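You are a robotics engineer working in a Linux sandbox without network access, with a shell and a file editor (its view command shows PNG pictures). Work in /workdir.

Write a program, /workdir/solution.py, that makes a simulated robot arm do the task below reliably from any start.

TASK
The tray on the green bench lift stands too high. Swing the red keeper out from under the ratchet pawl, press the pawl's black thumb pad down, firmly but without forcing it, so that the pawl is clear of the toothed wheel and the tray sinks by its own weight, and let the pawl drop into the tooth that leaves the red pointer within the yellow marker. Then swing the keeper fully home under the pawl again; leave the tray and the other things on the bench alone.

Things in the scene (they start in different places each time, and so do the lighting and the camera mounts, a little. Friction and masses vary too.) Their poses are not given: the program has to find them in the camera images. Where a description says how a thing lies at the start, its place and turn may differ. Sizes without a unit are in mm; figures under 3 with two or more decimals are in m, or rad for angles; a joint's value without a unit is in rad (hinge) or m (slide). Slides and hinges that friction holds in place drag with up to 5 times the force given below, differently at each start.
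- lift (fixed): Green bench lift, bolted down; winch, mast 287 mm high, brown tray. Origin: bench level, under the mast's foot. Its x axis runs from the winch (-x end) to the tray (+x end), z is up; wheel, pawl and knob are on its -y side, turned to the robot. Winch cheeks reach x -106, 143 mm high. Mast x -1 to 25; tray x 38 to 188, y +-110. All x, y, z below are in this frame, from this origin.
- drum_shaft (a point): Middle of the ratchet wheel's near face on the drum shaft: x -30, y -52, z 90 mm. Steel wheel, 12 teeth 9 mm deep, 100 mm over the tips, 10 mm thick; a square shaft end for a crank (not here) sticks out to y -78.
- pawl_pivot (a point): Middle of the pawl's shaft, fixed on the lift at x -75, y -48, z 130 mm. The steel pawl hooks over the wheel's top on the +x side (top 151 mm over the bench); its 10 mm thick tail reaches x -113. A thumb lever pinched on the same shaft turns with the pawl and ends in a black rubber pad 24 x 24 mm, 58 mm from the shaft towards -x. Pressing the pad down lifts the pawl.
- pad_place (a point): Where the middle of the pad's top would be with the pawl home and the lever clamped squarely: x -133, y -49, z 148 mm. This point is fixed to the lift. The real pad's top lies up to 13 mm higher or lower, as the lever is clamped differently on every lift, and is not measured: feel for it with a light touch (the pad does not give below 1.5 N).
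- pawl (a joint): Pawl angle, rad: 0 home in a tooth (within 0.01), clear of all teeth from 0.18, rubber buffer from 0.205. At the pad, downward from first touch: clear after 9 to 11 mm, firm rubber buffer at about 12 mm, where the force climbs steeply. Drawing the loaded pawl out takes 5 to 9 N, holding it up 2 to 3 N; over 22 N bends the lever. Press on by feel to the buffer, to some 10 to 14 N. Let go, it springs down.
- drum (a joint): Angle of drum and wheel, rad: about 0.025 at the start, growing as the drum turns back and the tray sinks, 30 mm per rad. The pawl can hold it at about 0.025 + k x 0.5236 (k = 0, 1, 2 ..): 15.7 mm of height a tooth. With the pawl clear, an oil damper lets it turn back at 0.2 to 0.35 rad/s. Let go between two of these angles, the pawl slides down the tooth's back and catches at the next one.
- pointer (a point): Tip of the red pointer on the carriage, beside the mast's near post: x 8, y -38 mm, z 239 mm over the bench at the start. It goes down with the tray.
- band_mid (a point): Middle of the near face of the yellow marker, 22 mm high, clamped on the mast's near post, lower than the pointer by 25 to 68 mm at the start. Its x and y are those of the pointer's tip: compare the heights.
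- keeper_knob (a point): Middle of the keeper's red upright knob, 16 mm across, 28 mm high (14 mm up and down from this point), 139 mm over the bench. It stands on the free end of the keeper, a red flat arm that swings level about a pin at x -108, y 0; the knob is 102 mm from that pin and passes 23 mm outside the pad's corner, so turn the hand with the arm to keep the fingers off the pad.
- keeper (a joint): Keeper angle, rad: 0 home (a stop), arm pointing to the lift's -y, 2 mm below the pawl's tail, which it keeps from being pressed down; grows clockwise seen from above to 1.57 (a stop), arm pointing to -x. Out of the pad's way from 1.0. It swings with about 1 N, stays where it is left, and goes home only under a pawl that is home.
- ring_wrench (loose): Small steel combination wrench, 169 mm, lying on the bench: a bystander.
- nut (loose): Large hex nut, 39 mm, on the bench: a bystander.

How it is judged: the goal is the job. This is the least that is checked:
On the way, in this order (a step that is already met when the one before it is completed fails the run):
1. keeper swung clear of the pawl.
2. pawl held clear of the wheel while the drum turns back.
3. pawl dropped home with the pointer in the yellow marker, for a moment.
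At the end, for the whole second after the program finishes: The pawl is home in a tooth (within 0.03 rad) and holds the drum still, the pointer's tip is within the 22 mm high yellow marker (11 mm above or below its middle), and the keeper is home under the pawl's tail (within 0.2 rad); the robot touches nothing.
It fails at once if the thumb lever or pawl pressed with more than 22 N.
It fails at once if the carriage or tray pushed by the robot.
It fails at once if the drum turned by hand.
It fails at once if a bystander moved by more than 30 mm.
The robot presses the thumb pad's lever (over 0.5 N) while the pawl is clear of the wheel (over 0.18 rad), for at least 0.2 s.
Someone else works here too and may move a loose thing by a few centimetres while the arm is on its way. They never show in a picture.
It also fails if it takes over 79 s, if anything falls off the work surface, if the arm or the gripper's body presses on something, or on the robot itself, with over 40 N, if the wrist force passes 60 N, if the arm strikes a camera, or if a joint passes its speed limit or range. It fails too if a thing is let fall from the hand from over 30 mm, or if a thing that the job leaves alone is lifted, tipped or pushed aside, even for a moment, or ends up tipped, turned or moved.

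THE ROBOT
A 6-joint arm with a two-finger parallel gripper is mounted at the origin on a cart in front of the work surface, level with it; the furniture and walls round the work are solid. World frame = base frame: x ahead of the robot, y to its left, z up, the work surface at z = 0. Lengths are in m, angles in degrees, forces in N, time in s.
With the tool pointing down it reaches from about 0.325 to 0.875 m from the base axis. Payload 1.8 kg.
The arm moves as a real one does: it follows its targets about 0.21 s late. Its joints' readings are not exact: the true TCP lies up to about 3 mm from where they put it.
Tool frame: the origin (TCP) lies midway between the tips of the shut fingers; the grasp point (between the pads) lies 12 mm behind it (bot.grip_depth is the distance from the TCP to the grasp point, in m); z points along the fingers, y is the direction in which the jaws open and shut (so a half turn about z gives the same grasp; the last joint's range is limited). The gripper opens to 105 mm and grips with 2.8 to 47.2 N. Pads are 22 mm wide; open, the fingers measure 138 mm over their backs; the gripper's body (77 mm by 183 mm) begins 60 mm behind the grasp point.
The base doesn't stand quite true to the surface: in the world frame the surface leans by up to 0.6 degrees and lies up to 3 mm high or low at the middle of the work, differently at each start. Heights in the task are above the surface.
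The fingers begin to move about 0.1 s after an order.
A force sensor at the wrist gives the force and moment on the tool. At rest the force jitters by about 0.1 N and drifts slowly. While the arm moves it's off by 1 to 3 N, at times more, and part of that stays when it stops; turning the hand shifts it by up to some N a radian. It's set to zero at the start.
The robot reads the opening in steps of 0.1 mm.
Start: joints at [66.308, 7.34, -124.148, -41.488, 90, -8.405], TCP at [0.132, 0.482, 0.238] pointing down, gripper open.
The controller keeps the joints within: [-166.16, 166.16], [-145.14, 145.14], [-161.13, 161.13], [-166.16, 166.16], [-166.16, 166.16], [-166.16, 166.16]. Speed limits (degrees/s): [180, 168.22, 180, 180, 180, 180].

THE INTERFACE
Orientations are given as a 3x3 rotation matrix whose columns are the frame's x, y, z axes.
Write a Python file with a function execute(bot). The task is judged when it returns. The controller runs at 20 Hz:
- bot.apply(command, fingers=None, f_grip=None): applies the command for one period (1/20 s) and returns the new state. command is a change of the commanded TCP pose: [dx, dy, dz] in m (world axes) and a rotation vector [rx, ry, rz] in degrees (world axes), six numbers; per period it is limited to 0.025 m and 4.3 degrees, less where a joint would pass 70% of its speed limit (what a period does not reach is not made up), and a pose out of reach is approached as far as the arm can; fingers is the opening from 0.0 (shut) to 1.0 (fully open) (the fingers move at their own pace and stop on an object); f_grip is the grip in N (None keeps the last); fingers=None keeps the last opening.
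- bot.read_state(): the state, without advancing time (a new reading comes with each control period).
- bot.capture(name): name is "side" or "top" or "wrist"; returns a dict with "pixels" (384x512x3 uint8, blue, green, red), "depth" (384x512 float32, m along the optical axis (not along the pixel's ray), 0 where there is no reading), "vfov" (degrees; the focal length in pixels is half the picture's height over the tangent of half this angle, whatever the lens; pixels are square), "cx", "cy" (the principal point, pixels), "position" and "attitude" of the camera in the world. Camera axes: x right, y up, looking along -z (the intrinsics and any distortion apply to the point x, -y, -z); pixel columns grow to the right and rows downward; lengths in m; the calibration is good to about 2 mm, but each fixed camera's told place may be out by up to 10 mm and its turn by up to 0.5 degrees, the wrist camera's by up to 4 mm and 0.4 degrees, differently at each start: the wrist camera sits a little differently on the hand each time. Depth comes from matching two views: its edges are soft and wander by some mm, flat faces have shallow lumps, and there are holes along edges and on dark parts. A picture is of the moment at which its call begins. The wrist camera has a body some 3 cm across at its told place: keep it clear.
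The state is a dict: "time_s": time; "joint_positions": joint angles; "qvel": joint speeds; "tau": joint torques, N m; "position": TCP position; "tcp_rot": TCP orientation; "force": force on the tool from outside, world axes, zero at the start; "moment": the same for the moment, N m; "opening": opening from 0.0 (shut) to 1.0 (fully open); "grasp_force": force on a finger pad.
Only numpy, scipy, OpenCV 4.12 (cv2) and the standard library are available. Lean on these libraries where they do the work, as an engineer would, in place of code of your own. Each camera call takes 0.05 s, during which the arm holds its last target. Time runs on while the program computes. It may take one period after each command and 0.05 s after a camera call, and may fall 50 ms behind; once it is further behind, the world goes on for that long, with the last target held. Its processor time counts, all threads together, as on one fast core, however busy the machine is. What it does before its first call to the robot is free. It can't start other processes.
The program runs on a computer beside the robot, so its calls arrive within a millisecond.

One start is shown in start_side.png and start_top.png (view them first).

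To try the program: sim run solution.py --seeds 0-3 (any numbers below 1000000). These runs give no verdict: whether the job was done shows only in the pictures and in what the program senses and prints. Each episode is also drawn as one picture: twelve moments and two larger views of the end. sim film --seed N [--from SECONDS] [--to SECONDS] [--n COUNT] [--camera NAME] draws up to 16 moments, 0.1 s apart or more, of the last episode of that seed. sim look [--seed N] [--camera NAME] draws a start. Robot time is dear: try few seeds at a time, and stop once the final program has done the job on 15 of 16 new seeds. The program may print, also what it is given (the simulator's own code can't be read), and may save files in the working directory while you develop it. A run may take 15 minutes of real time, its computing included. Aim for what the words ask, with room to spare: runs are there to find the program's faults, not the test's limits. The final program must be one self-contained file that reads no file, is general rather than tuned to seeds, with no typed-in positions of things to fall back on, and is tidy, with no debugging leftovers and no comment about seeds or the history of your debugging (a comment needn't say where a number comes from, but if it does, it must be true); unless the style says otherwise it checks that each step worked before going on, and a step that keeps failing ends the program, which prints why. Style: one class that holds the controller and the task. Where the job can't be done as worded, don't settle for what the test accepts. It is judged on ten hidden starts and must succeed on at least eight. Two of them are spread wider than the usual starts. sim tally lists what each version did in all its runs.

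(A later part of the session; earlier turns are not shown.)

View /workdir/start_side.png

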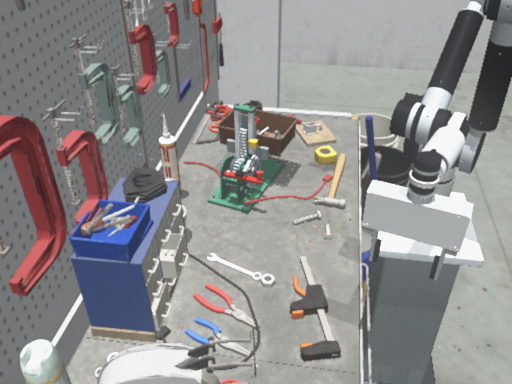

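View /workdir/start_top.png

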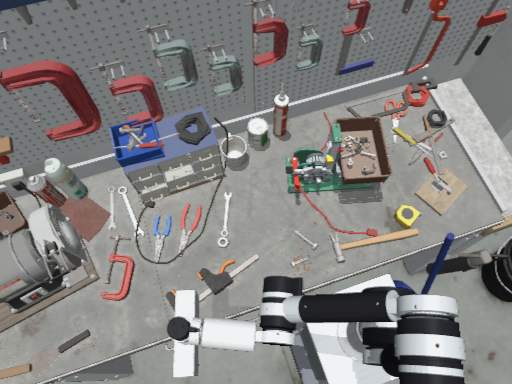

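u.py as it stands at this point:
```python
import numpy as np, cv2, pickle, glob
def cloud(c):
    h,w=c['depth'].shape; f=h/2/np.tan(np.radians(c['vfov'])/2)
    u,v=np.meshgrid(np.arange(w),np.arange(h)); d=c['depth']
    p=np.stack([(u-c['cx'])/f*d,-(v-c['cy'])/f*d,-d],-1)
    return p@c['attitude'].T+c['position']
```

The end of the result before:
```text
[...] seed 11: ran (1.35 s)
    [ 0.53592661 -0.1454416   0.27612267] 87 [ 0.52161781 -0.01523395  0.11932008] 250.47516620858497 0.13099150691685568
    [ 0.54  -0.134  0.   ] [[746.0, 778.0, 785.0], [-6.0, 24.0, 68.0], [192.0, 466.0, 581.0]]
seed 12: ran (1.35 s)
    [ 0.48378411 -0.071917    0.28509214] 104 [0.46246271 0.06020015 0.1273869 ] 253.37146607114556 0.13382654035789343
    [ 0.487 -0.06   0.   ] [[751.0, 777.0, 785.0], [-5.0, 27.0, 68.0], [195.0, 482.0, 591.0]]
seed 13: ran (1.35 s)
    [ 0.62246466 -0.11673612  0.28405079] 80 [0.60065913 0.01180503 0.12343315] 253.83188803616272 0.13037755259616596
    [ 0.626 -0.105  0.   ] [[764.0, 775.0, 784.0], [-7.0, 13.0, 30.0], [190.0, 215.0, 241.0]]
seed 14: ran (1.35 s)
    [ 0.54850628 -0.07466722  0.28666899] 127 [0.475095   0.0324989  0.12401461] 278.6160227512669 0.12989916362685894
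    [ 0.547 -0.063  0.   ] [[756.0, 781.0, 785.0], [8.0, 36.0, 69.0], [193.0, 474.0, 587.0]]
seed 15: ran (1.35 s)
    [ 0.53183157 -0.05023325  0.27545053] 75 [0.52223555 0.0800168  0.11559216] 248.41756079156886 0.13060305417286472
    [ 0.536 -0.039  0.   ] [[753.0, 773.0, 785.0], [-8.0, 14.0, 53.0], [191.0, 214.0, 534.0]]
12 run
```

```bash
cd /workdir; cat > solution.py <<'E'
"""Lower the bench lift's tray by its ratchet until the pointer is in the marker.

Lengths are in m, angles in rad and forces in N. Places on the lift are given in
the lift's own frame, whose pose is found in the camera pictures.
"""
import cv2
import numpy as np
from scipy.optimize import minimize_scalar
from scipy.spatial.transform import Rotation


class LiftLowering:
    """Controller and task. A step that fails raises RuntimeError with the reason."""

    PERIOD = 0.05
    FULL_OPENING = 0.105
    ATTEMPTS = 3

    # The lift's geometry.
    MAST_TOP = np.array([0.012, 0.0, 0.287])
    PIN = np.array([-0.108, 0.0, 0.127])
    PAD = np.array([-0.133, -0.049, 0.148])
    PAWL_PIVOT = np.array([-0.075, -0.048, 0.130])
    PAD_SPREAD = 0.013
    PAD_STROKE = 0.012
    KEEPER_LENGTH = 0.102
    KNOB_TOP = 0.153
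    KNOB_WIDTH = 0.016
    MARKER = np.array([0.008, -0.038, 0.192])  # middle of the range it is clamped in
    MARKER_OUTER_Y = -0.046                    # outer edge of the yellow clamp
    MARKER_HALF_HEIGHT = 0.011
    POINTER_TOP_OVER_TIP = 0.006
    TOOTH = 0.0157                             # tray travel per tooth

    # Handling the keeper and the pad.
    FORK_OPENING = 0.038    # the fingers straddle the knob and push it without gripping
    FORK_HEIGHT = 0.136
    HOVER_HEIGHT = 0.180
    KEEPER_OPEN = 1.2
    KEEPER_CLEAR = 1.07
    KEEPER_HOME = 0.07
    PRESS_FORCE = 12.0

    # Wrist camera views: TCP place, heading of the tool's x axis, tilt.
    GAUGE_VIEW = ((-0.125, -0.100, 0.340), np.radians(215), np.radians(22))
    CROSS_VIEW = ((-0.105, -0.050, 0.245), np.pi, 0.0)
    KEEPER_VIEW = ((-0.125, -0.105, 0.245), np.pi / 2, 0.0)

    # Colours: OpenCV hue, its tolerance, least saturation.
    RED, YELLOW, GREEN = (179, 6, 130), (25, 8, 120), (76, 12, 60)

    def __init__(self, bot):
        self.bot = bot
        self.state = bot.read_state()
        self.target = np.array(self.state["position"])
        self.target_rot = np.array(self.state["tcp_rot"])
        self.origin = None                # the lift's origin in the world
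        self.axes = None                  # the lift's orientation in the world
        self.mast_from_top = None         # the mast's top where the top camera puts it
        self.camera_error = np.zeros(3)   # of the wrist camera's told place, tool frame
        self.keeper = None                # last keeper angle seen
        self.gap = None                   # last height seen of pointer over marker's middle

    # ------------------------------------------------------------------ motion

    @staticmethod
    def turn(axis, angle):
        return Rotation.from_euler(axis, angle).as_matrix()

    def pose(self, place, heading, tilt=0.0):
        """World pose of the downward hand, from a place and heading in the lift's frame."""
        rot = self.turn("z", heading) @ self.turn("x", np.pi) @ self.turn("y", -tilt)
        return self.origin + self.axes @ place, self.axes @ rot

    def command(self, position, rot, opening=None):
        """Make the given pose the target and let one period pass."""
        spin = Rotation.from_matrix(rot @ self.target_rot.T).as_rotvec(degrees=True)
        fingers = None if opening is None else opening / self.FULL_OPENING
        self.state = self.bot.apply(np.r_[position - self.target, spin], fingers)
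        self.target, self.target_rot = position, rot

    def hold(self, seconds):
        """Keep the target and return the mean wrist force meanwhile."""
        forces = []
        for _ in range(round(seconds / self.PERIOD)):
            self.command(self.target, self.target_rot)
            forces.append(self.state["force"])
        return np.mean(forces, axis=0)

    def ramp(self, seconds):
        """Shares of a way, one per period, with a gentle start and stop."""
        count = int(np.ceil(seconds / self.PERIOD))
        return (1 - np.cos(np.pi * np.arange(1, count + 1) / count)) / 2

    def move(self, position, rot, opening=None, speed=0.2, max_force=15.0, settle=0.4):
        """Go straight to a pose; back out to the start if something is in the way."""
        start, start_rot, tare = self.target, self.target_rot, self.state["force"]
        spin = Rotation.from_matrix(rot @ start_rot.T).as_rotvec()
        seconds = max(np.linalg.norm(position - start) / speed, np.linalg.norm(spin) / 0.9, 0.5)
        path = [(start + share * (position - start),
                 Rotation.from_rotvec(share * spin).as_matrix() @ start_rot)
                for share in self.ramp(seconds)]
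        for done, waypoint in enumerate(path):
            self.command(*waypoint, opening)
            if np.linalg.norm(self.state["force"] - tare) > max_force:
                for earlier in reversed(path[:done]):
                    self.command(*earlier)
                raise RuntimeError("the hand met something in its way")
        if settle:
            self.hold(settle)
            if np.linalg.norm(self.state["position"] - position) > 0.008:
                self.target, self.target_rot = self.state["position"], self.state["tcp_rot"]
                raise RuntimeError("the arm did not reach its target")

    def rise(self, height):
        """Lift the hand straight up to at least this height over the bench."""
        way = self.origin[2] + height - self.target[2]
        if way > 0.001:
            self.move(self.target + [0, 0, way], self.target_rot, speed=0.15,
                      max_force=np.inf, settle=0)

    def await_opening(self, opening):
        for _ in range(40):
            if abs(self.state["opening"] * self.FULL_OPENING - opening) < 0.002:
                return
            self.command(self.target, self.target_rot, opening)
        raise RuntimeError("the fingers did not reach their opening")

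    # ------------------------------------------------------------------ vision

    @staticmethod
    def cloud(picture):
        """World point of each pixel; NaN where there is no depth."""
        depth = np.where(picture["depth"] > 0, picture["depth"], np.nan)
        rows, cols = depth.shape
        focal = rows / 2 / np.tan(np.radians(picture["vfov"]) / 2)
        right = (np.arange(cols) - picture["cx"]) / focal
        up = (picture["cy"] - np.arange(rows)[:, None]) / focal
        local = np.dstack([right * depth, up * depth, -depth])
        return cv2.transform(local, np.column_stack([picture["attitude"], picture["position"]]))

    def lift_cloud(self, picture):
        """Points of a wrist picture in the lift's frame."""
        position = picture["position"] - picture["tool"] @ self.camera_error
        return self.cloud({**picture, "position": (position - self.origin) @ self.axes,
                           "attitude": self.axes.T @ picture["attitude"]})

    @staticmethod
    def coloured(picture, colour):
        hue, tolerance, saturation = colour
        hsv = cv2.cvtColor(picture["pixels"], cv2.COLOR_BGR2HSV).astype(np.int16)
        return ((abs((hsv[..., 0] - hue + 90) % 180 - 90) <= tolerance)
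                & (hsv[..., 1] >= saturation) & (hsv[..., 2] >= 35))

    @staticmethod
    def blobs(mask, points, least, most):
        """Valid points of each connected region of a size between the given pixel counts."""
        count, labels, stats, _ = cv2.connectedComponentsWithStats(
            mask.astype(np.uint8), connectivity=4)
        for label in range(1, count):
            if least <= stats[label, cv2.CC_STAT_AREA] <= most:
                blob = points[(labels == label) & np.isfinite(points[..., 2])]
                if len(blob):
                    yield blob

    @staticmethod
    def top_face(points, name):
        """Middle of the highest face among the points."""
        if len(points) < 25:
            raise RuntimeError(f"cannot see the {name}")
        return points[abs(points[:, 2] - np.percentile(points[:, 2], 95)) < 0.003].mean(axis=0)

    def look(self, view, opening=None):
        """Take a wrist picture from one of the views."""
        self.move(*self.pose(*view), opening)
        picture = self.bot.capture("wrist")
        return {**picture, "tool": self.state["tcp_rot"]}

    def look_at_gauge(self):
        """Picture the pointer and marker between the open fingers, within the wrist's range."""
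        place, heading, tilt = self.GAUGE_VIEW
        outward = self.origin @ self.axes + place
        heading = min(heading, np.arctan2(outward[1], outward[0]) + np.radians(150))
        return self.look((place, heading, tilt), self.FULL_OPENING)

    def find_pin(self, picture):
        """The head of the keeper's pin: an island in the red of the keeper."""
        islands = self.blobs(~self.coloured(picture, self.RED), self.lift_cloud(picture), 60, 600)
        for island in islands:
            middle = np.median(island, axis=0)
            if np.linalg.norm(middle - self.PIN) < 0.045:
                return middle
        raise RuntimeError("cannot see the keeper's pin")

    def find_knob(self, picture):
        """Middle of the top of the keeper's knob."""
        points = self.lift_cloud(picture)[self.coloured(picture, self.RED)]
        radius = np.linalg.norm((points - self.PIN)[:, :2], axis=1)
        on_arc = ((abs(radius - self.KEEPER_LENGTH) < 0.02)
                  & (points[:, 0] < self.PIN[0] + 0.045) & (points[:, 1] < 0.02)
                  & (abs(points[:, 2] - self.KNOB_TOP) < 0.015))
        return self.top_face(points[on_arc], "keeper's knob")

    def marker_points(self, picture):
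        points = self.lift_cloud(picture)[self.coloured(picture, self.YELLOW)]
        points = points[np.all(abs(points - self.MARKER) < [0.04, 0.05, 0.06], axis=1)]
        if len(points) < 100:
            raise RuntimeError("cannot see the yellow marker")
        return points

    def read_keeper(self, picture):
        arm = self.find_knob(picture) - self.PIN
        self.keeper = np.arctan2(-arm[0], -arm[1])

    def read_gauge(self, picture):
        marker = self.top_face(self.marker_points(picture), "marker")[2] - self.MARKER_HALF_HEIGHT
        red = self.lift_cloud(picture)[self.coloured(picture, self.RED)]
        beside_post = np.all(abs(red - self.MARKER) < [0.045, 0.02, 0.075], axis=1)
        tip = self.top_face(red[beside_post], "pointer")[2] - self.POINTER_TOP_OVER_TIP
        self.gap = tip - marker

    def tray_height(self):
        """Height of the tray's floor, as the top camera sees it past the arm."""
        picture = self.bot.capture("top")
        position = (picture["position"] - self.mast_from_top) @ self.axes + self.MAST_TOP
        x, y, z = cv2.split(self.cloud({**picture, "position": position,
                                        "attitude": self.axes.T @ picture["attitude"]}))
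        floor = z[(x > 0.07) & (x < 0.165) & (abs(y) < 0.085) & (z < 0.2)]
        if len(floor) < 100:
            raise RuntimeError("cannot see the tray's floor")
        return np.median(floor)

    # ------------------------------------------------------------ finding the lift

    def find_roughly(self):
        """Top camera: the mast's green cap gives the place, the red keeper the turn."""
        picture = self.bot.capture("top")
        points = self.cloud(picture)
        height = points[..., 2]
        green = self.coloured(picture, self.GREEN) & (abs(height - self.MAST_TOP[2]) < 0.04)
        red = points[self.coloured(picture, self.RED) & (abs(height - self.PIN[2]) < 0.04)]
        arm_middle = self.PIN - [0, self.KEEPER_LENGTH / 2, 0]
        best = 0.0
        for blob in self.blobs(green, points, 15, 600):
            cap = blob.mean(axis=0)
            for yaw in np.radians(np.arange(-150, -29)):  # the knob's side faces the robot
                axes = self.turn("z", yaw)
                off = (red - cap) @ axes + self.MAST_TOP - arm_middle
                beyond = np.maximum(abs(off[:, 1]) - self.KEEPER_LENGTH / 2, 0)
                score = np.exp(-(off[:, 0] ** 2 + beyond ** 2) / 0.02 ** 2).sum()
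                if score > best:
                    best, self.mast_from_top, self.axes = score, cap, axes
        if best < 15:
            raise RuntimeError("the top camera shows no green mast with a red keeper")
        self.origin = (self.mast_from_top - self.axes @ self.MAST_TOP) * [1, 1, 0]

    def find_lift(self):
        """Fix the lift's frame by pin, knob and marker, then read the keeper and the gauge."""
        self.find_roughly()
        self.rise(self.GAUGE_VIEW[0][2])
        gauge = self.look_at_gauge()
        cross = self.look(self.CROSS_VIEW)
        pin_across = self.find_pin(cross)
        above = self.look(self.KEEPER_VIEW)

        # The camera's mounting error turns with the hand, while the pin stays put.
        turned = self.axes.T @ (cross["tool"] - above["tool"])
        shift = pin_across - self.find_pin(above)
        self.camera_error[:2] += np.linalg.solve(turned[:2, :2], shift[:2])

        self.origin += self.axes @ (self.find_pin(above) - self.PIN)
        self.origin[2] += self.find_knob(above)[2] - self.KNOB_TOP
        pin = self.origin + self.axes @ self.PIN
        marker = self.marker_points(gauge) - self.PIN
        yaw = minimize_scalar(
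            lambda a: (np.percentile(marker @ self.turn("z", a)[:, 1], 5) - self.MARKER_OUTER_Y) ** 2,
            bounds=(-0.4, 0.4), method="bounded").x
        self.axes = self.axes @ self.turn("z", yaw)
        self.origin = pin - self.axes @ self.PIN
        self.read_keeper(above)
        self.read_gauge(gauge)

    # -------------------------------------------------------------- the keeper

    def fork_pose(self, angle, height=FORK_HEIGHT):
        """Hand pose whose fingers straddle the knob at this keeper angle.

        The gripper's long body is turned away from the marker at the home end.
        Towards the open end it leans to the robot, clear of what stands behind
        the lift, as far as the lift's distance leaves the elbow room to fold.
        """
        place = (self.PIN[0] - self.KEEPER_LENGTH * np.sin(angle),
                 self.PIN[1] - self.KEEPER_LENGTH * np.cos(angle), height)
        position, rot = self.pose(place, np.pi / 2 - 0.25 - 0.75 * angle)
        lean = np.interp(np.linalg.norm(self.origin), [0.54, 0.63], [0.0, 0.35])
        lean *= np.interp(angle, [0.4, self.KEEPER_OPEN], [0.0, 1.0])
        return position, Rotation.from_rotvec(lean * self.axes[:, 0]).as_matrix() @ rot

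    @property
    def fork_play(self):
        """Angle through which the centred fork turns before a finger meets the knob."""
        return (self.FORK_OPENING - self.KNOB_WIDTH) / 2 / self.KEEPER_LENGTH

    def straddle_knob(self):
        self.move(*self.fork_pose(self.keeper, self.HOVER_HEIGHT), self.FORK_OPENING)
        self.await_opening(self.FORK_OPENING)
        self.move(*self.fork_pose(self.keeper), speed=0.04, max_force=7.0, settle=0.3)

    def swing(self, start, end):
        """Carry the fork along the knob's arc; ease off if the keeper jams."""
        tare = self.state["force"]
        for share in self.ramp(max(abs(end - start) / 0.5, 0.4)):
            angle = start + share * (end - start)
            self.command(*self.fork_pose(angle))
            if np.linalg.norm(self.state["force"] - tare) > 14.0:
                back = angle - np.sign(end - start) * 2 * self.fork_play
                self.move(*self.fork_pose(back), max_force=np.inf)
                return False
        return True

    def push_to_stop(self, start):
        """Push the knob slowly homeward until the force climbs, then let go of it."""
        resistance = []
        for angle in np.arange(start, -self.fork_play - 0.07, -0.06 * self.PERIOD):
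            self.command(*self.fork_pose(angle))
            resistance.append(-self.state["force"] @ self.axes[:, 0])
            if len(resistance) > 18 and resistance[-1] > np.median(resistance[8:]) + 3.0:
                break
        self.move(*self.fork_pose(angle + self.fork_play), max_force=np.inf, settle=0)

    def open_keeper(self):
        self.straddle_knob()
        end = self.KEEPER_OPEN + self.fork_play
        if self.swing(self.keeper, end):
            self.swing(end, self.KEEPER_OPEN)
        self.rise(self.HOVER_HEIGHT)
        self.read_keeper(self.look(self.KEEPER_VIEW))
        if self.keeper < self.KEEPER_CLEAR:
            raise RuntimeError(f"the keeper opened only to {self.keeper:.2f} rad")

    def close_keeper(self):
        self.straddle_knob()
        near_home = 0.15 - self.fork_play
        if self.keeper <= near_home or self.swing(self.keeper, near_home):
            self.push_to_stop(near_home)
        self.rise(self.HOVER_HEIGHT)
        self.read_keeper(self.look(self.KEEPER_VIEW))
        if self.keeper > self.KEEPER_HOME:
            raise RuntimeError(f"the keeper stopped {self.keeper:.2f} rad short of home")

    # ---------------------------------------------------------------- the pawl

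    def touch_pad(self):
        """Lower the shut fingers until they feel the pad; return the force of the free hand."""
        tare = self.hold(0.2)
        while self.target[2] - self.origin[2] > self.PAD[2] - self.PAD_SPREAD - 0.012:
            self.command(self.target - [0, 0, 0.008 * self.PERIOD], self.target_rot)
            if self.state["force"][2] - tare[2] > 1.5:
                return tare
            tare += 0.1 * (self.state["force"] - tare)
        raise RuntimeError("did not feel the thumb pad")

    def press_until(self, release_height, tare):
        """Press the pad along its arc to the buffer until the tray is down to a height."""
        lowest = self.target[2] - self.PAD_STROKE - 0.010
        mark_height, mark_time = np.inf, self.state["time_s"]
        while (height := self.tray_height()) > release_height:
            if height < mark_height - 0.004:
                mark_height, mark_time = height, self.state["time_s"]
            elif self.state["time_s"] - mark_time > 7.0:
                raise RuntimeError("the tray does not sink")
            force = np.linalg.norm(self.bot.read_state()["force"] - tare)
            if force > 18.0:
                raise RuntimeError("the pad takes too much force")
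            if self.target[2] < lowest:
                raise RuntimeError("did not feel the pawl's buffer")
            down = np.clip(0.00006 * (self.PRESS_FORCE - force), -0.0004, 0.0004)
            lever = (self.target - self.origin) @ self.axes - self.PAWL_PIVOT
            along_arc = np.array([lever[2] / lever[0], 0.0, -1.0])
            self.command(self.target + down * self.axes @ along_arc, self.target_rot)

    def lower_tray(self):
        """Let the tray down by the number of teeth that best centres the pointer."""
        teeth = round(self.gap / self.TOOTH)
        if teeth > 0:
            above_pad = self.PAD + [0, 0, self.PAD_SPREAD + 0.008]
            self.move(*self.pose(above_pad + [0, 0, 0.025], np.pi / 2), 0.0, settle=0)
            self.await_opening(0.0)
            self.move(*self.pose(above_pad, np.pi / 2))
            start = np.mean([self.tray_height() for _ in range(4)])
            try:
                # Letting go early on the last tooth's back allows for the arm's lag.
                self.press_until(start - (teeth - 0.65) * self.TOOTH, self.touch_pad())
            finally:
                self.rise(self.HOVER_HEIGHT + 0.02)
                self.read_settled_gauge()
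        if abs(self.gap) > self.MARKER_HALF_HEIGHT - 0.002:
            raise RuntimeError(f"the pointer is {1000 * self.gap:+.0f} mm from the marker's middle")

    def read_settled_gauge(self):
        """Read the gauge once the pawl holds the drum still."""
        self.read_gauge(self.look_at_gauge())
        for _ in range(4):
            before = self.gap
            self.read_gauge(self.look_at_gauge())
            if abs(self.gap - before) < 0.002:
                return
        raise RuntimeError("the pawl does not hold the drum")

    # ---------------------------------------------------------------- the task

    def attempt(self, name, step):
        """Try a step until its own check passes; return whether it did."""
        for _ in range(self.ATTEMPTS):
            try:
                step()
            except RuntimeError as reason:
                print(f"{name} failed: {reason}")
                if self.origin is not None:
                    self.rise(self.HOVER_HEIGHT)
            else:
                print(f"{name} done: keeper at {self.keeper:.2f} rad, "
                      f"pointer {1000 * self.gap:+.1f} mm from the marker's middle")
                return True
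        print(f"Stopping: {name} keeps failing.")
        return False

    def run(self):
        for name, step in (("finding the lift", self.find_lift),
                           ("opening the keeper", self.open_keeper),
                           ("lowering the tray", self.lower_tray),
                           ("closing the keeper", self.close_keeper)):
            if not self.attempt(name, step):
                return


def execute(bot):
    LiftLowering(bot).run()
E
cat > mkdbg.sh <<'E'
cat solution.py > dbg.py; cat >> dbg.py <<'F'

import pickle,sys
class W:
    def __init__(s,b): s.b=b;s.log=[];s.pics=[]
    def read_state(s): return s.b.read_state()
    def capture(s,n):
        p=s.b.capture(n)
        if n=='wrist': s.pics.append(p)
        return p
    def apply(s,*a):
        r=s.b.apply(*a);s.log.append((sys._getframe(2).f_code.co_name,r,s.c.target+a[0][:3],getattr(s.c,'th',0)));return r
class D(LiftLowering):
    def tray_height(s): s.th=super().tray_height();return s.th
def execute(bot):
    w=W(bot);c=w.c=D(w)
    try:c.run()
    finally:
        fn='/workdir/d/log_%d.pkl'%(c.origin[0]*1e4)
        print(fn,c.origin.round(4),np.degrees(np.arctan2(c.axes[1,0],c.axes[0,0])).round(1),c.camera_error.round(4),np.abs([l[1]['joint_positions'] for l in w.log]).max(0).round())
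        pickle.dump((w.log,w.pics,c.origin,c.axes),open(fn,'wb'))
F
E
cat > kin.py <<'E'
from u import *
from scipy.optimize import least_squares
from scipy.spatial.transform import Rotation as R
from solution import LiftLowering as C
S=[v['s'] for f in glob.glob('d/ex_*') for v in pickle.load(open(f,'rb'))['v']]+[pickle.load(open('d/start_347.pkl','rb'))['s']]
for s in S: print(s['joint_positions'].round(1),s['position'].round(3),s['tcp_rot'][:,2].round(2))
E
python3 kin.py; sh mkdbg.sh; sim run dbg.py --seeds 1
```

```text
[   4.2   -8.3 -131.6  -47.9   73.5 -132.6] [0.459 0.046 0.341] [ 0.26 -0.26 -0.93]
[  -2.7    5.8 -125.4  -41.2   90.1 -102.4] [0.488 0.051 0.241] [ 0.  0. -1.]
[  -5.6    5.8 -133.1  -49.    90.   -15.2] [0.46  0.029 0.21 ] [ 0.  0. -1.]
[  -1.3   16.3 -127.1  -53.6   90.   -10.9] [0.508 0.062 0.181] [ 0.  0. -1.]
[  -1.2   16.4 -126.9  -53.2   90.1 -140.9] [0.508 0.062 0.181] [-0.  0. -1.]
[   6.1   27.1 -139.2  -94.1   72.3 -136.3] [0.508 0.062 0.181] [ 0.32 -0.27 -0.91]
[   0.4    8.1 -108.6  -31.9   68.7 -104.3] [ 0.564 -0.001  0.341] [ 0.09 -0.36 -0.93]
[  -8.3   18.7 -108.1  -36.9   90.1  -77. ] [ 0.592 -0.012  0.241] [ 0.  0. -1.]
[  -9.2   17.5 -117.1  -44.8   90.    12.1] [ 0.556 -0.016  0.211] [ 0. -0. -1.]
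[  -8.    27.4 -108.2  -45.8   90.    13.3] [ 0.614 -0.012  0.181] [ 0. -0. -1.]
[  -8.    27.4 -108.1  -45.5   90.1 -116.7] [ 0.614 -0.012  0.181] [ 0.  0. -1.]
[   0.    31.2 -114.8  -64.5   66.5 -110.4] [ 0.614 -0.013  0.181] [ 0.14 -0.4  -0.91]
[  66.3    7.4 -124.2  -41.5   90.    -8.4] [0.132 0.482 0.238] [-0. -0. -1.]
seed 1: ran (69.85 s)
  peaks (forces smoothed over 0.04 s; joint_speed as a share of its limit): {'wrist_N': 14.08, 'joint_speed': 0.49}
  printed:
    finding the lift done: keeper at 0.01 rad, pointer +32.8 mm from the marker's middle
    opening the keeper done: keeper at 1.18 rad, pointer +32.8 mm from the marker's middle
    lowering the tray failed: the tray does not sink
    lowering the tray failed: the tray does not sink
    lowering the tray failed: the tray does not sink
    Stopping: lowering the tray keeps failing.
    /workdir/d/log_5896.pkl [ 0.5897 -0.0715 -0.0012] -73.5 [-0.0023 -0.0028  0.    ] [ 66.  30. 140.  89.  94. 144.]
seed 1 drawn, picture: /workdir/pics/film_19_1.png
1 run
```

```bash
cd /workdir; cat > pl.py <<'E'
from u import *
import sys
np.set_printoptions(precision=1,suppress=True,linewidth=200)
log,pics,O,L=pickle.load(open(sys.argv[1],'rb'))
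a,b,k=map(float,sys.argv[2:5])
for n,s,t,h in [l for l in log if a<=l[1]['time_s']<=b][::int(k)]:
    print('%.2f'%s['time_s'],n,(t-O)@L*1e3,(s['position']-O)@L*1e3,s['force']@L,'%.1f'%(h*1e3))
E
python3 pl.py d/log_5896.pkl 11 37 3
```

View /workdir/pics/film_19_1.png

```text
11.00 swing [-170.6  -80.5  136. ] [-154.1  -89.2  137.6] [-0.2 -4.4  0.6] 0.0
11.15 swing [-179.6  -72.7  136. ] [-163.9  -82.9  137.4] [-1.  -3.8  0.2] 0.0
11.30 swing [-187.3  -64.2  136. ] [-173.1  -75.5  137.3] [-2.5 -4.3  0.6] 0.0
11.45 swing [-193.6  -55.5  136. ] [-181.3  -67.5  137.2] [-1.  -3.4  0.5] 0.0
11.60 swing [-198.4  -47.2  136. ] [-188.5  -60.9  135.9] [-1.8 -3.9  0.1] 0.0
11.75 swing [-201.9  -39.8  136. ] [-194.7  -55.4  134. ] [-1.7 -3.4  0.4] 0.0
11.90 swing [-204.3  -33.7  136. ] [-198.9  -48.   133.7] [-3.  -3.9  1.3] 0.0
12.05 swing [-205.7  -29.4  136. ] [-201.7  -41.6  133.2] [-2.4 -3.5  0.4] 0.0
12.20 swing [-206.4  -27.   136. ] [-203.6  -35.7  134.2] [-3.3 -3.8 -1. ] 0.0
12.35 swing [-206.4  -26.9  136. ] [-205.2  -29.   137.2] [-2.2 -3.2 -1.4] 0.0
12.50 swing [-204.9  -31.8  136. ] [-206.   -27.2  137.6] [-2.3 -3.1  0. ] 0.0
12.65 swing [-203.2  -36.6  136. ] [-206.4  -27.4  137.5] [-2.7 -2.2  1. ] 0.0
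12.80 move [-203.1  -37.   140.2] [-207.9  -33.4  134.2] [-2.5 -2.7 -0.4] 0.0
12.95 move [-203.1  -37.   158. ] [-206.3  -35.   138.7] [-2.6 -2.2  0.7] 0.0
13.10 move [-203.1  -37.   175.8] [-205.2  -37.4  151.5] [-3.1 -2.9 -0.4] 0.0
13.25 move [-202.8  -37.2  180.2] [-205.5  -39.5  167.8] [-3.2 -1.4  0.3] 0.0
13.40 move [-198.6  -40.9  183.7] [-204.8  -38.9  177.8] [-2.2 -2.7 -0.1] 0.0
13.55 move [-189.9  -48.4  190.9] [-201.2  -41.5  180.5] [-2.9 -2.4 -0.3] 0.0
13.70 move [-177.9  -58.9  201. ] [-194.2  -47.8  185.9] [-1.9 -2.8 -1.8] 0.0
13.85 move [-164.   -71.   212.5] [-183.5  -56.6  195.1] [-2.3 -1.8 -1.8] 0.0
14.00 move [-150.2  -83.   224. ] [-170.8  -67.3  206.3] [-1.1 -2.7 -0.3] 0.0
14.15 move [-138.1  -93.5  234.1] [-157.6  -78.6  218.2] [-0.6 -1.2  0.3] 0.0
14.30 move [-129.5 -101.1  241.3] [-145.2  -89.3  228.9] [-0.4 -2.  -0.1] 0.0
14.45 move [-125.3 -104.8  244.8] [-135.6  -97.8  237.2] [-1.8 -2.7 -0.3] 0.0
14.60 hold [-125. -105.  245.] [-129.9 -102.9  242.2] [-0.7 -1.2 -0.3] 0.0
14.75 hold [-125. -105.  245.] [-127.5 -104.8  243.9] [-0.1 -1.5 -0.2] 0.0
14.90 hold [-125. -105.  245.] [-126.4 -104.8  244.7] [-0.8 -1.7 -0.1] 0.0
15.10 move [-126.6  -93.5  234.5] [-125.7 -104.5  245.5] [ 0.1 -2.2  0.1] 0.0
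15.25 move [-130.2  -68.3  211.6] [-123.4  -96.9  242.8] [-0.3 -2.3  0.4] 0.0
15.40 move [-132.8  -50.4  195.2] [-124.6  -77.8  224.4] [-0.2 -1.2  0.6] 0.0
15.55 move [-133.   -49.   191.6] [-127.5  -60.9  203.9] [-0.9 -1.8 -0.5] 0.0
15.70 move [-133.   -49.   181.5] [-129.4  -52.8  195.5] [ 0.1 -2.3 -0.4] 0.0
15.85 move [-133.   -49.   171.4] [-130.4  -46.6  190.7] [-0.6 -2.   0.5] 0.0
16.00 hold [-133.  -49.  169.] [-131.6  -46.2  179.4] [ 0.5 -1.7  0.1] 0.0
16.15 hold [-133.  -49.  169.] [-132.9  -47.9  171.8] [-0.3 -1.6 -0.4] 0.0
16.30 hold [-133.  -49.  169.] [-133.1  -48.   171.1] [-0.7 -1.8  0.1] 0.0
16.65 hold [-133.  -49.  169.] [-133.3  -48.5  170.2] [-0.6 -1.7  0.3] 125.5
16.80 touch_pad [-133.   -49.   168.6] [-133.4  -48.6  170. ] [-0.5 -2.   0.2] 125.5
16.95 touch_pad [-133.   -49.   167.4] [-133.4  -48.6  169.8] [-0.4 -2.3  0.4] 125.5
17.10 touch_pad [-133.   -49.   166.2] [-133.4  -48.6  168.7] [-0.7 -1.9  0.2] 125.5
17.25 touch_pad [-133.  -49.  165.] [-133.4  -48.7  167.5] [-0.7 -1.7  0. ] 125.5
17.40 touch_pad [-133.   -49.   163.8] [-133.4  -48.7  166.3] [-0.3 -1.7 -0. ] 125.5
17.55 touch_pad [-133.   -49.   162.6] [-133.4  -48.6  165.1] [-0.6 -1.7 -0.1] 125.5
17.70 touch_pad [-133.   -49.   161.4] [-133.4  -48.6  163.9] [-0.9 -1.5 -0.3] 125.5
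17.85 touch_pad [-133.   -49.   160.2] [-133.4  -48.6  162.7] [-0.8 -1.2  0.3] 125.5
18.00 touch_pad [-133.  -49.  159.] [-133.4  -48.6  161.5] [-0.7 -1.8  0.3] 125.5
18.15 touch_pad [-133.   -49.   157.8] [-133.4  -48.6  160.3] [-0.3 -1.6  0.1] 125.5
18.30 touch_pad [-133.   -49.   156.6] [-133.4  -48.6  159.1] [-0.3 -1.5  0.1] 125.5
18.45 touch_pad [-133.   -49.   155.4] [-133.4  -48.6  157.9] [-0.6 -2.3  0.3] 125.5
18.60 touch_pad [-133.   -49.   154.2] [-133.4  -48.6  156.7] [-0.5 -2.   0. ] 125.5
18.75 touch_pad [-133.  -49.  153.] [-133.4  -48.6  155.5] [-0.  -1.6  0.2] 125.5
18.90 touch_pad [-133.   -49.   151.8] [-133.4  -48.6  154.3] [ 0.1 -1.7  0.4] 125.5
19.05 touch_pad [-133.   -49.   150.6] [-133.4  -48.6  153.1] [-0.3 -1.6 -0.2] 125.5
19.20 touch_pad [-133.   -49.   149.4] [-133.4  -48.6  151.9] [-0.2 -1.9  0.3] 125.5
19.35 touch_pad [-133.   -49.   148.2] [-133.4  -48.6  150.7] [-0.4 -1.4 -0.2] 125.5
19.50 touch_pad [-133.  -49.  147.] [-133.4  -48.6  149.5] [-0.3 -1.8  0.3] 125.5
19.65 touch_pad [-133.   -49.   145.8] [-133.4  -48.6  148.3] [-0.4 -1.8  0.1] 125.5
19.80 touch_pad [-133.   -49.   144.6] [-133.4  -48.6  147.1] [ 0.1 -1.7  0.1] 125.5
19.95 touch_pad [-133.   -49.   143.4] [-133.3  -48.5  146.1] [-2.  -5.1  4.9] 125.5
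20.25 press_until [-133.   -49.   143.4] [-133.5  -48.4  145. ] [-4.7 -9.2 10.7] 126.4
20.55 press_until [-132.9  -49.   143.8] [-133.5  -48.4  144.9] [-5.  -9.2 10.4] 126.6
20.85 press_until [-132.8  -49.   144. ] [-133.5  -48.4  144.9] [-5.  -9.3 10.5] 126.2
21.15 press_until [-132.8  -49.   144.3] [-133.5  -48.4  144.9] [-5.  -9.2 10.3] 126.1
21.45 press_until [-132.7  -49.   144.6] [-133.5  -48.4  144.9] [-5.1 -9.2 10.6] 126.3
21.75 press_until [-132.6  -49.   144.9] [-133.5  -48.4  144.9] [-5.  -9.1 10.6] 126.2
22.05 press_until [-132.5  -49.   145.2] [-133.5  -48.4  144.9] [-4.8 -9.1 10.5] 125.9
22.35 press_until [-132.5  -49.   145.5] [-133.5  -48.4  144.9] [-4.9 -9.1 10.8] 126.0
22.65 press_until [-132.4  -49.   145.9] [-133.5  -48.4  144.9] [-4.9 -9.4 10.4] 126.0
22.95 press_until [-132.3  -49.   146.2] [-133.5  -48.4  144.9] [-5.1 -9.1 10.7] 126.7
23.25 press_until [-132.2  -49.   146.5] [-133.5  -48.4  144.9] [-4.9 -9.3 10.7] 125.4
23.55 press_until [-132.1  -49.   146.8] [-133.5  -48.4  144.9] [-5.  -9.1 10.9] 125.7
23.85 press_until [-132.1  -49.   146.9] [-133.6  -48.5  144.8] [-4.1 -6.8 10.4] 126.5
24.15 press_until [-132.1  -49.   146.9] [-133.6  -48.5  144.8] [-4.1 -6.7 10.2] 125.1
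24.45 press_until [-132.1  -49.   146.9] [-133.6  -48.5  144.8] [-4.3 -6.8 10.4] 127.0
24.75 press_until [-132.1  -49.   146.9] [-133.6  -48.5  144.8] [-4.3 -6.7 10.3] 126.0
25.05 press_until [-132.1  -49.   146.9] [-133.6  -48.5  144.8] [-4.2 -6.9 10.3] 125.8
25.35 press_until [-132.1  -49.   146.9] [-133.6  -48.5  144.8] [-4.  -6.9 10.3] 126.8
25.65 press_until [-132.1  -49.   146.9] [-133.6  -48.5  144.8] [-4.3 -6.6 10.3] 126.2
25.95 press_until [-132.1  -49.   146.9] [-133.6  -48.5  144.8] [-4.4 -6.6 10.6] 126.1
26.25 press_until [-132.1  -49.   146.9] [-133.6  -48.5  144.8] [-4.2 -6.6 10.2] 126.7
26.55 press_until [-132.1  -49.   146.9] [-133.6  -48.5  144.8] [-4.2 -6.8 10.4] 126.9
26.85 press_until [-132.1  -49.   146.9] [-133.6  -48.5  144.8] [-4.3 -6.6 10.5] 126.4
27.15 move [-132.1  -49.   148.2] [-133.6  -48.5  144.8] [-4.2 -6.9 10.3] 126.4
27.30 move [-132.1  -49.   165.2] [-133.8  -49.4  145.3] [0.8 1.8 3.3] 126.4
27.45 move [-132.1  -49.   189.1] [-135.2  -53.3  152.8] [-0.6 -1.5 -1.8] 126.4
27.60 move [-132.1  -49.   200. ] [-134.6  -51.6  174.6] [-0.4 -0.9  0.2] 126.4
27.75 move [-132.   -49.5  201.3] [-134.3  -50.8  190.7] [-1.  -2.1  0.5] 126.4
27.90 move [-131.8  -50.9  205.1] [-134.   -50.2  197.2] [-0.5 -1.4 -0.4] 126.4
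28.05 move [-131.5  -53.1  211.3] [-132.1  -51.1  202.1] [-0.2 -1.1 -0.3] 126.4
28.20 move [-131.1  -56.2  219.7] [-131.8  -53.1  207.7] [-0.8 -1.2 -0.3] 126.4
28.35 move [-130.6  -59.9  230. ] [-131.4  -55.8  215.2] [ 0.4 -0.5 -0.2] 126.4
28.50 move [-130.   -64.2  241.7] [-130.9  -59.1  224.7] [0.1 0.5 0.6] 126.4
28.65 move [-129.3  -68.8  254.4] [-130.   -62.3  236.6] [ 0.9 -1.4  0.8] 126.4
28.80 move [-128.7  -73.7  267.8] [-128.5  -63.7  252.3] [-1.3  0.3  0.5] 126.4
28.95 move [-128.   -78.6  281.2] [-128.   -68.4  265.6] [-0.7 -0.1  0.7] 126.4
29.10 move [-127.3  -83.3  294.2] [-127.8  -74.5  277.5] [-0.7  0.8 -0.7] 126.4
29.25 move [-126.7  -87.7  306.3] [-127.2  -79.2  290.8] [-1.7  0.1 -0.4] 126.4
29.40 move [-126.2  -91.6  317.1] [-126.7  -83.7  303.3] [-2.5  1.  -0.1] 126.4
29.55 move [-125.7  -94.9  326.1] [-127.   -87.6  314.6] [-1.8  1.4  0.2] 126.4
29.70 move [-125.4  -97.5  333.1] [-127.9  -90.9  324.4] [-1.8  1.9 -0.2] 126.4
29.85 move [-125.1  -99.2  337.7] [-129.2  -93.4  332.3] [-1.9  1.7  0.4] 126.4
30.00 move [-125.   -99.9  339.9] [-129.1  -95.4  337.9] [-2.3  1.7  0.1] 126.4
30.15 hold [-125. -100.  340.] [-128.8  -96.6  341.1] [-2.7  1.   0.6] 126.4
30.30 hold [-125. -100.  340.] [-127.5  -98.1  341.2] [-2.7  1.3  0.4] 126.4
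30.45 hold [-125. -100.  340.] [-126.2  -99.   340.9] [-2.8  1.8  0.2] 126.4
30.65 move [-125. -100.  340.] [-125.5  -99.5  340.9] [-2.8  1.6  0.6] 126.4
30.80 move [-125. -100.  340.] [-125.4  -99.6  340.9] [-2.8  1.5  0.4] 126.4
30.95 move [-125. -100.  340.] [-125.4  -99.6  340.9] [-2.8  1.5  0.2] 126.4
31.10 hold [-125. -100.  340.] [-125.4  -99.6  340.9] [-2.6  1.7  0.4] 126.4
31.25 hold [-125. -100.  340.] [-125.4  -99.6  340.9] [-2.9  1.7  0.2] 126.4
31.40 hold [-125. -100.  340.] [-125.4  -99.6  340.9] [-2.8  1.4  0.2] 126.4
31.60 move [-125.1  -99.5  338.7] [-125.4  -99.6  340.9] [-2.7  1.3  0.2] 126.4
31.75 move [-125.3  -98.1  334.7] [-125.4  -99.6  340.9] [-2.4  1.   0.2] 126.4
31.90 move [-125.6  -95.9  328.2] [-124.7  -99.7  339.5] [-2.1  1.1  0.1] 126.4
32.05 move [-126.1  -92.8  319.4] [-123.2  -99.6  331.9] [-1.9  0.7  0.2] 126.4
32.20 move [-126.7  -89.1  308.8] [-123.   -96.9  324.1] [-1.5  0.4  0.4] 126.4
32.35 move [-127.4  -84.8  296.5] [-123.6  -93.4  314.3] [-2.1  0.1  1.2] 126.4
32.50 move [-128.1  -80.2  283.2] [-123.6  -89.4  303. ] [-1.4  0.5  0.5] 126.4
32.65 move [-128.9  -75.3  269.3] [-124.5  -84.8  290.3] [-0.4  0.7 -0.3] 126.4
32.80 move [-129.6  -70.4  255.3] [-127.3  -79.4  276.8] [-1.6  0.6  1. ] 126.4
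32.95 move [-130.4  -65.7  241.8] [-130.5  -74.   263. ] [-1.3  0.   1.6] 126.4
33.10 move [-131.1  -61.3  229.2] [-131.5  -69.1  249.3] [-0.2 -0.9  0.3] 126.4
33.25 move [-131.7  -57.4  217.9] [-132.7  -66.3  234.8] [ 0.7 -0.2  2. ] 126.4
33.40 move [-132.2  -54.1  208.5] [-133.5  -62.7  222.6] [-0.4 -1.2 -1.3] 126.4
33.55 move [-132.6  -51.5  201.2] [-133.8  -58.4  213.3] [-1.4 -1.6 -0.3] 126.4
33.70 move [-132.9  -49.8  196.4] [-133.6  -54.   206.9] [-1.5 -0.8  0.7] 126.4
33.85 move [-133.   -49.1  194.1] [-133.2  -50.3  202.7] [-0.2 -1.1  0.1] 126.4
34.00 move [-133.   -49.   191.6] [-133.1  -48.3  200. ] [ 0.6 -1.6  0.3] 126.4
34.15 move [-133.   -49.   181.5] [-133.3  -48.2  195.6] [-0.6 -1.7  0.1] 126.4
34.30 move [-133.   -49.   171.4] [-133.3  -48.3  186.6] [-0.1 -2.3  0.3] 126.4
34.45 hold [-133.  -49.  169.] [-133.5  -48.9  175.5] [-0.4 -1.4 -0.1] 126.4
34.60 hold [-133.  -49.  169.] [-133.6  -49.   170.4] [-0.5 -1.6  0.2] 126.4
34.75 hold [-133.  -49.  169.] [-133.4  -48.6  170.4] [-0.3 -1.8  0. ] 126.4
35.10 hold [-133.  -49.  169.] [-133.4  -48.5  170.5] [-0.4 -1.6  0.4] 126.3
35.25 touch_pad [-133.   -49.   168.6] [-133.4  -48.6  169.8] [-0.4 -1.9  0.2] 126.3
35.40 touch_pad [-133.   -49.   167.4] [-133.4  -48.6  169.5] [-0.6 -2.  -0.1] 126.3
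35.55 touch_pad [-133.   -49.   166.2] [-133.4  -48.6  168.7] [-0.4 -2.  -0. ] 126.3
35.70 touch_pad [-133.  -49.  165.] [-133.5  -48.8  167.3] [-0.3 -1.7  0.5] 126.3
35.85 touch_pad [-133.   -49.   163.8] [-133.5  -48.7  166.2] [-0.9 -1.6  0.1] 126.3
36.00 touch_pad [-133.   -49.   162.6] [-133.4  -48.7  165.1] [-0.4 -2.   0.4] 126.3
36.15 touch_pad [-133.   -49.   161.4] [-133.4  -48.6  163.9] [-0.5 -2.  -0.1] 126.3
36.30 touch_pad [-133.   -49.   160.2] [-133.4  -48.6  162.7] [-0.8 -2.1  0.2] 126.3
36.45 touch_pad [-133.  -49.  159.] [-133.4  -48.6  161.5] [-0.3 -2.   0.5] 126.3
36.60 touch_pad [-133.   -49.   157.8] [-133.4  -48.6  160.3] [-0.1 -1.8 -0. ] 126.3
36.75 touch_pad [-133.   -49.   156.6] [-133.4  -48.6  159.1] [-0.2 -1.7  0.3] 126.3
36.90 touch_pad [-133.   -49.   155.4] [-133.4  -48.6  157.9] [-0.  -2.2  0.1] 126.3
```

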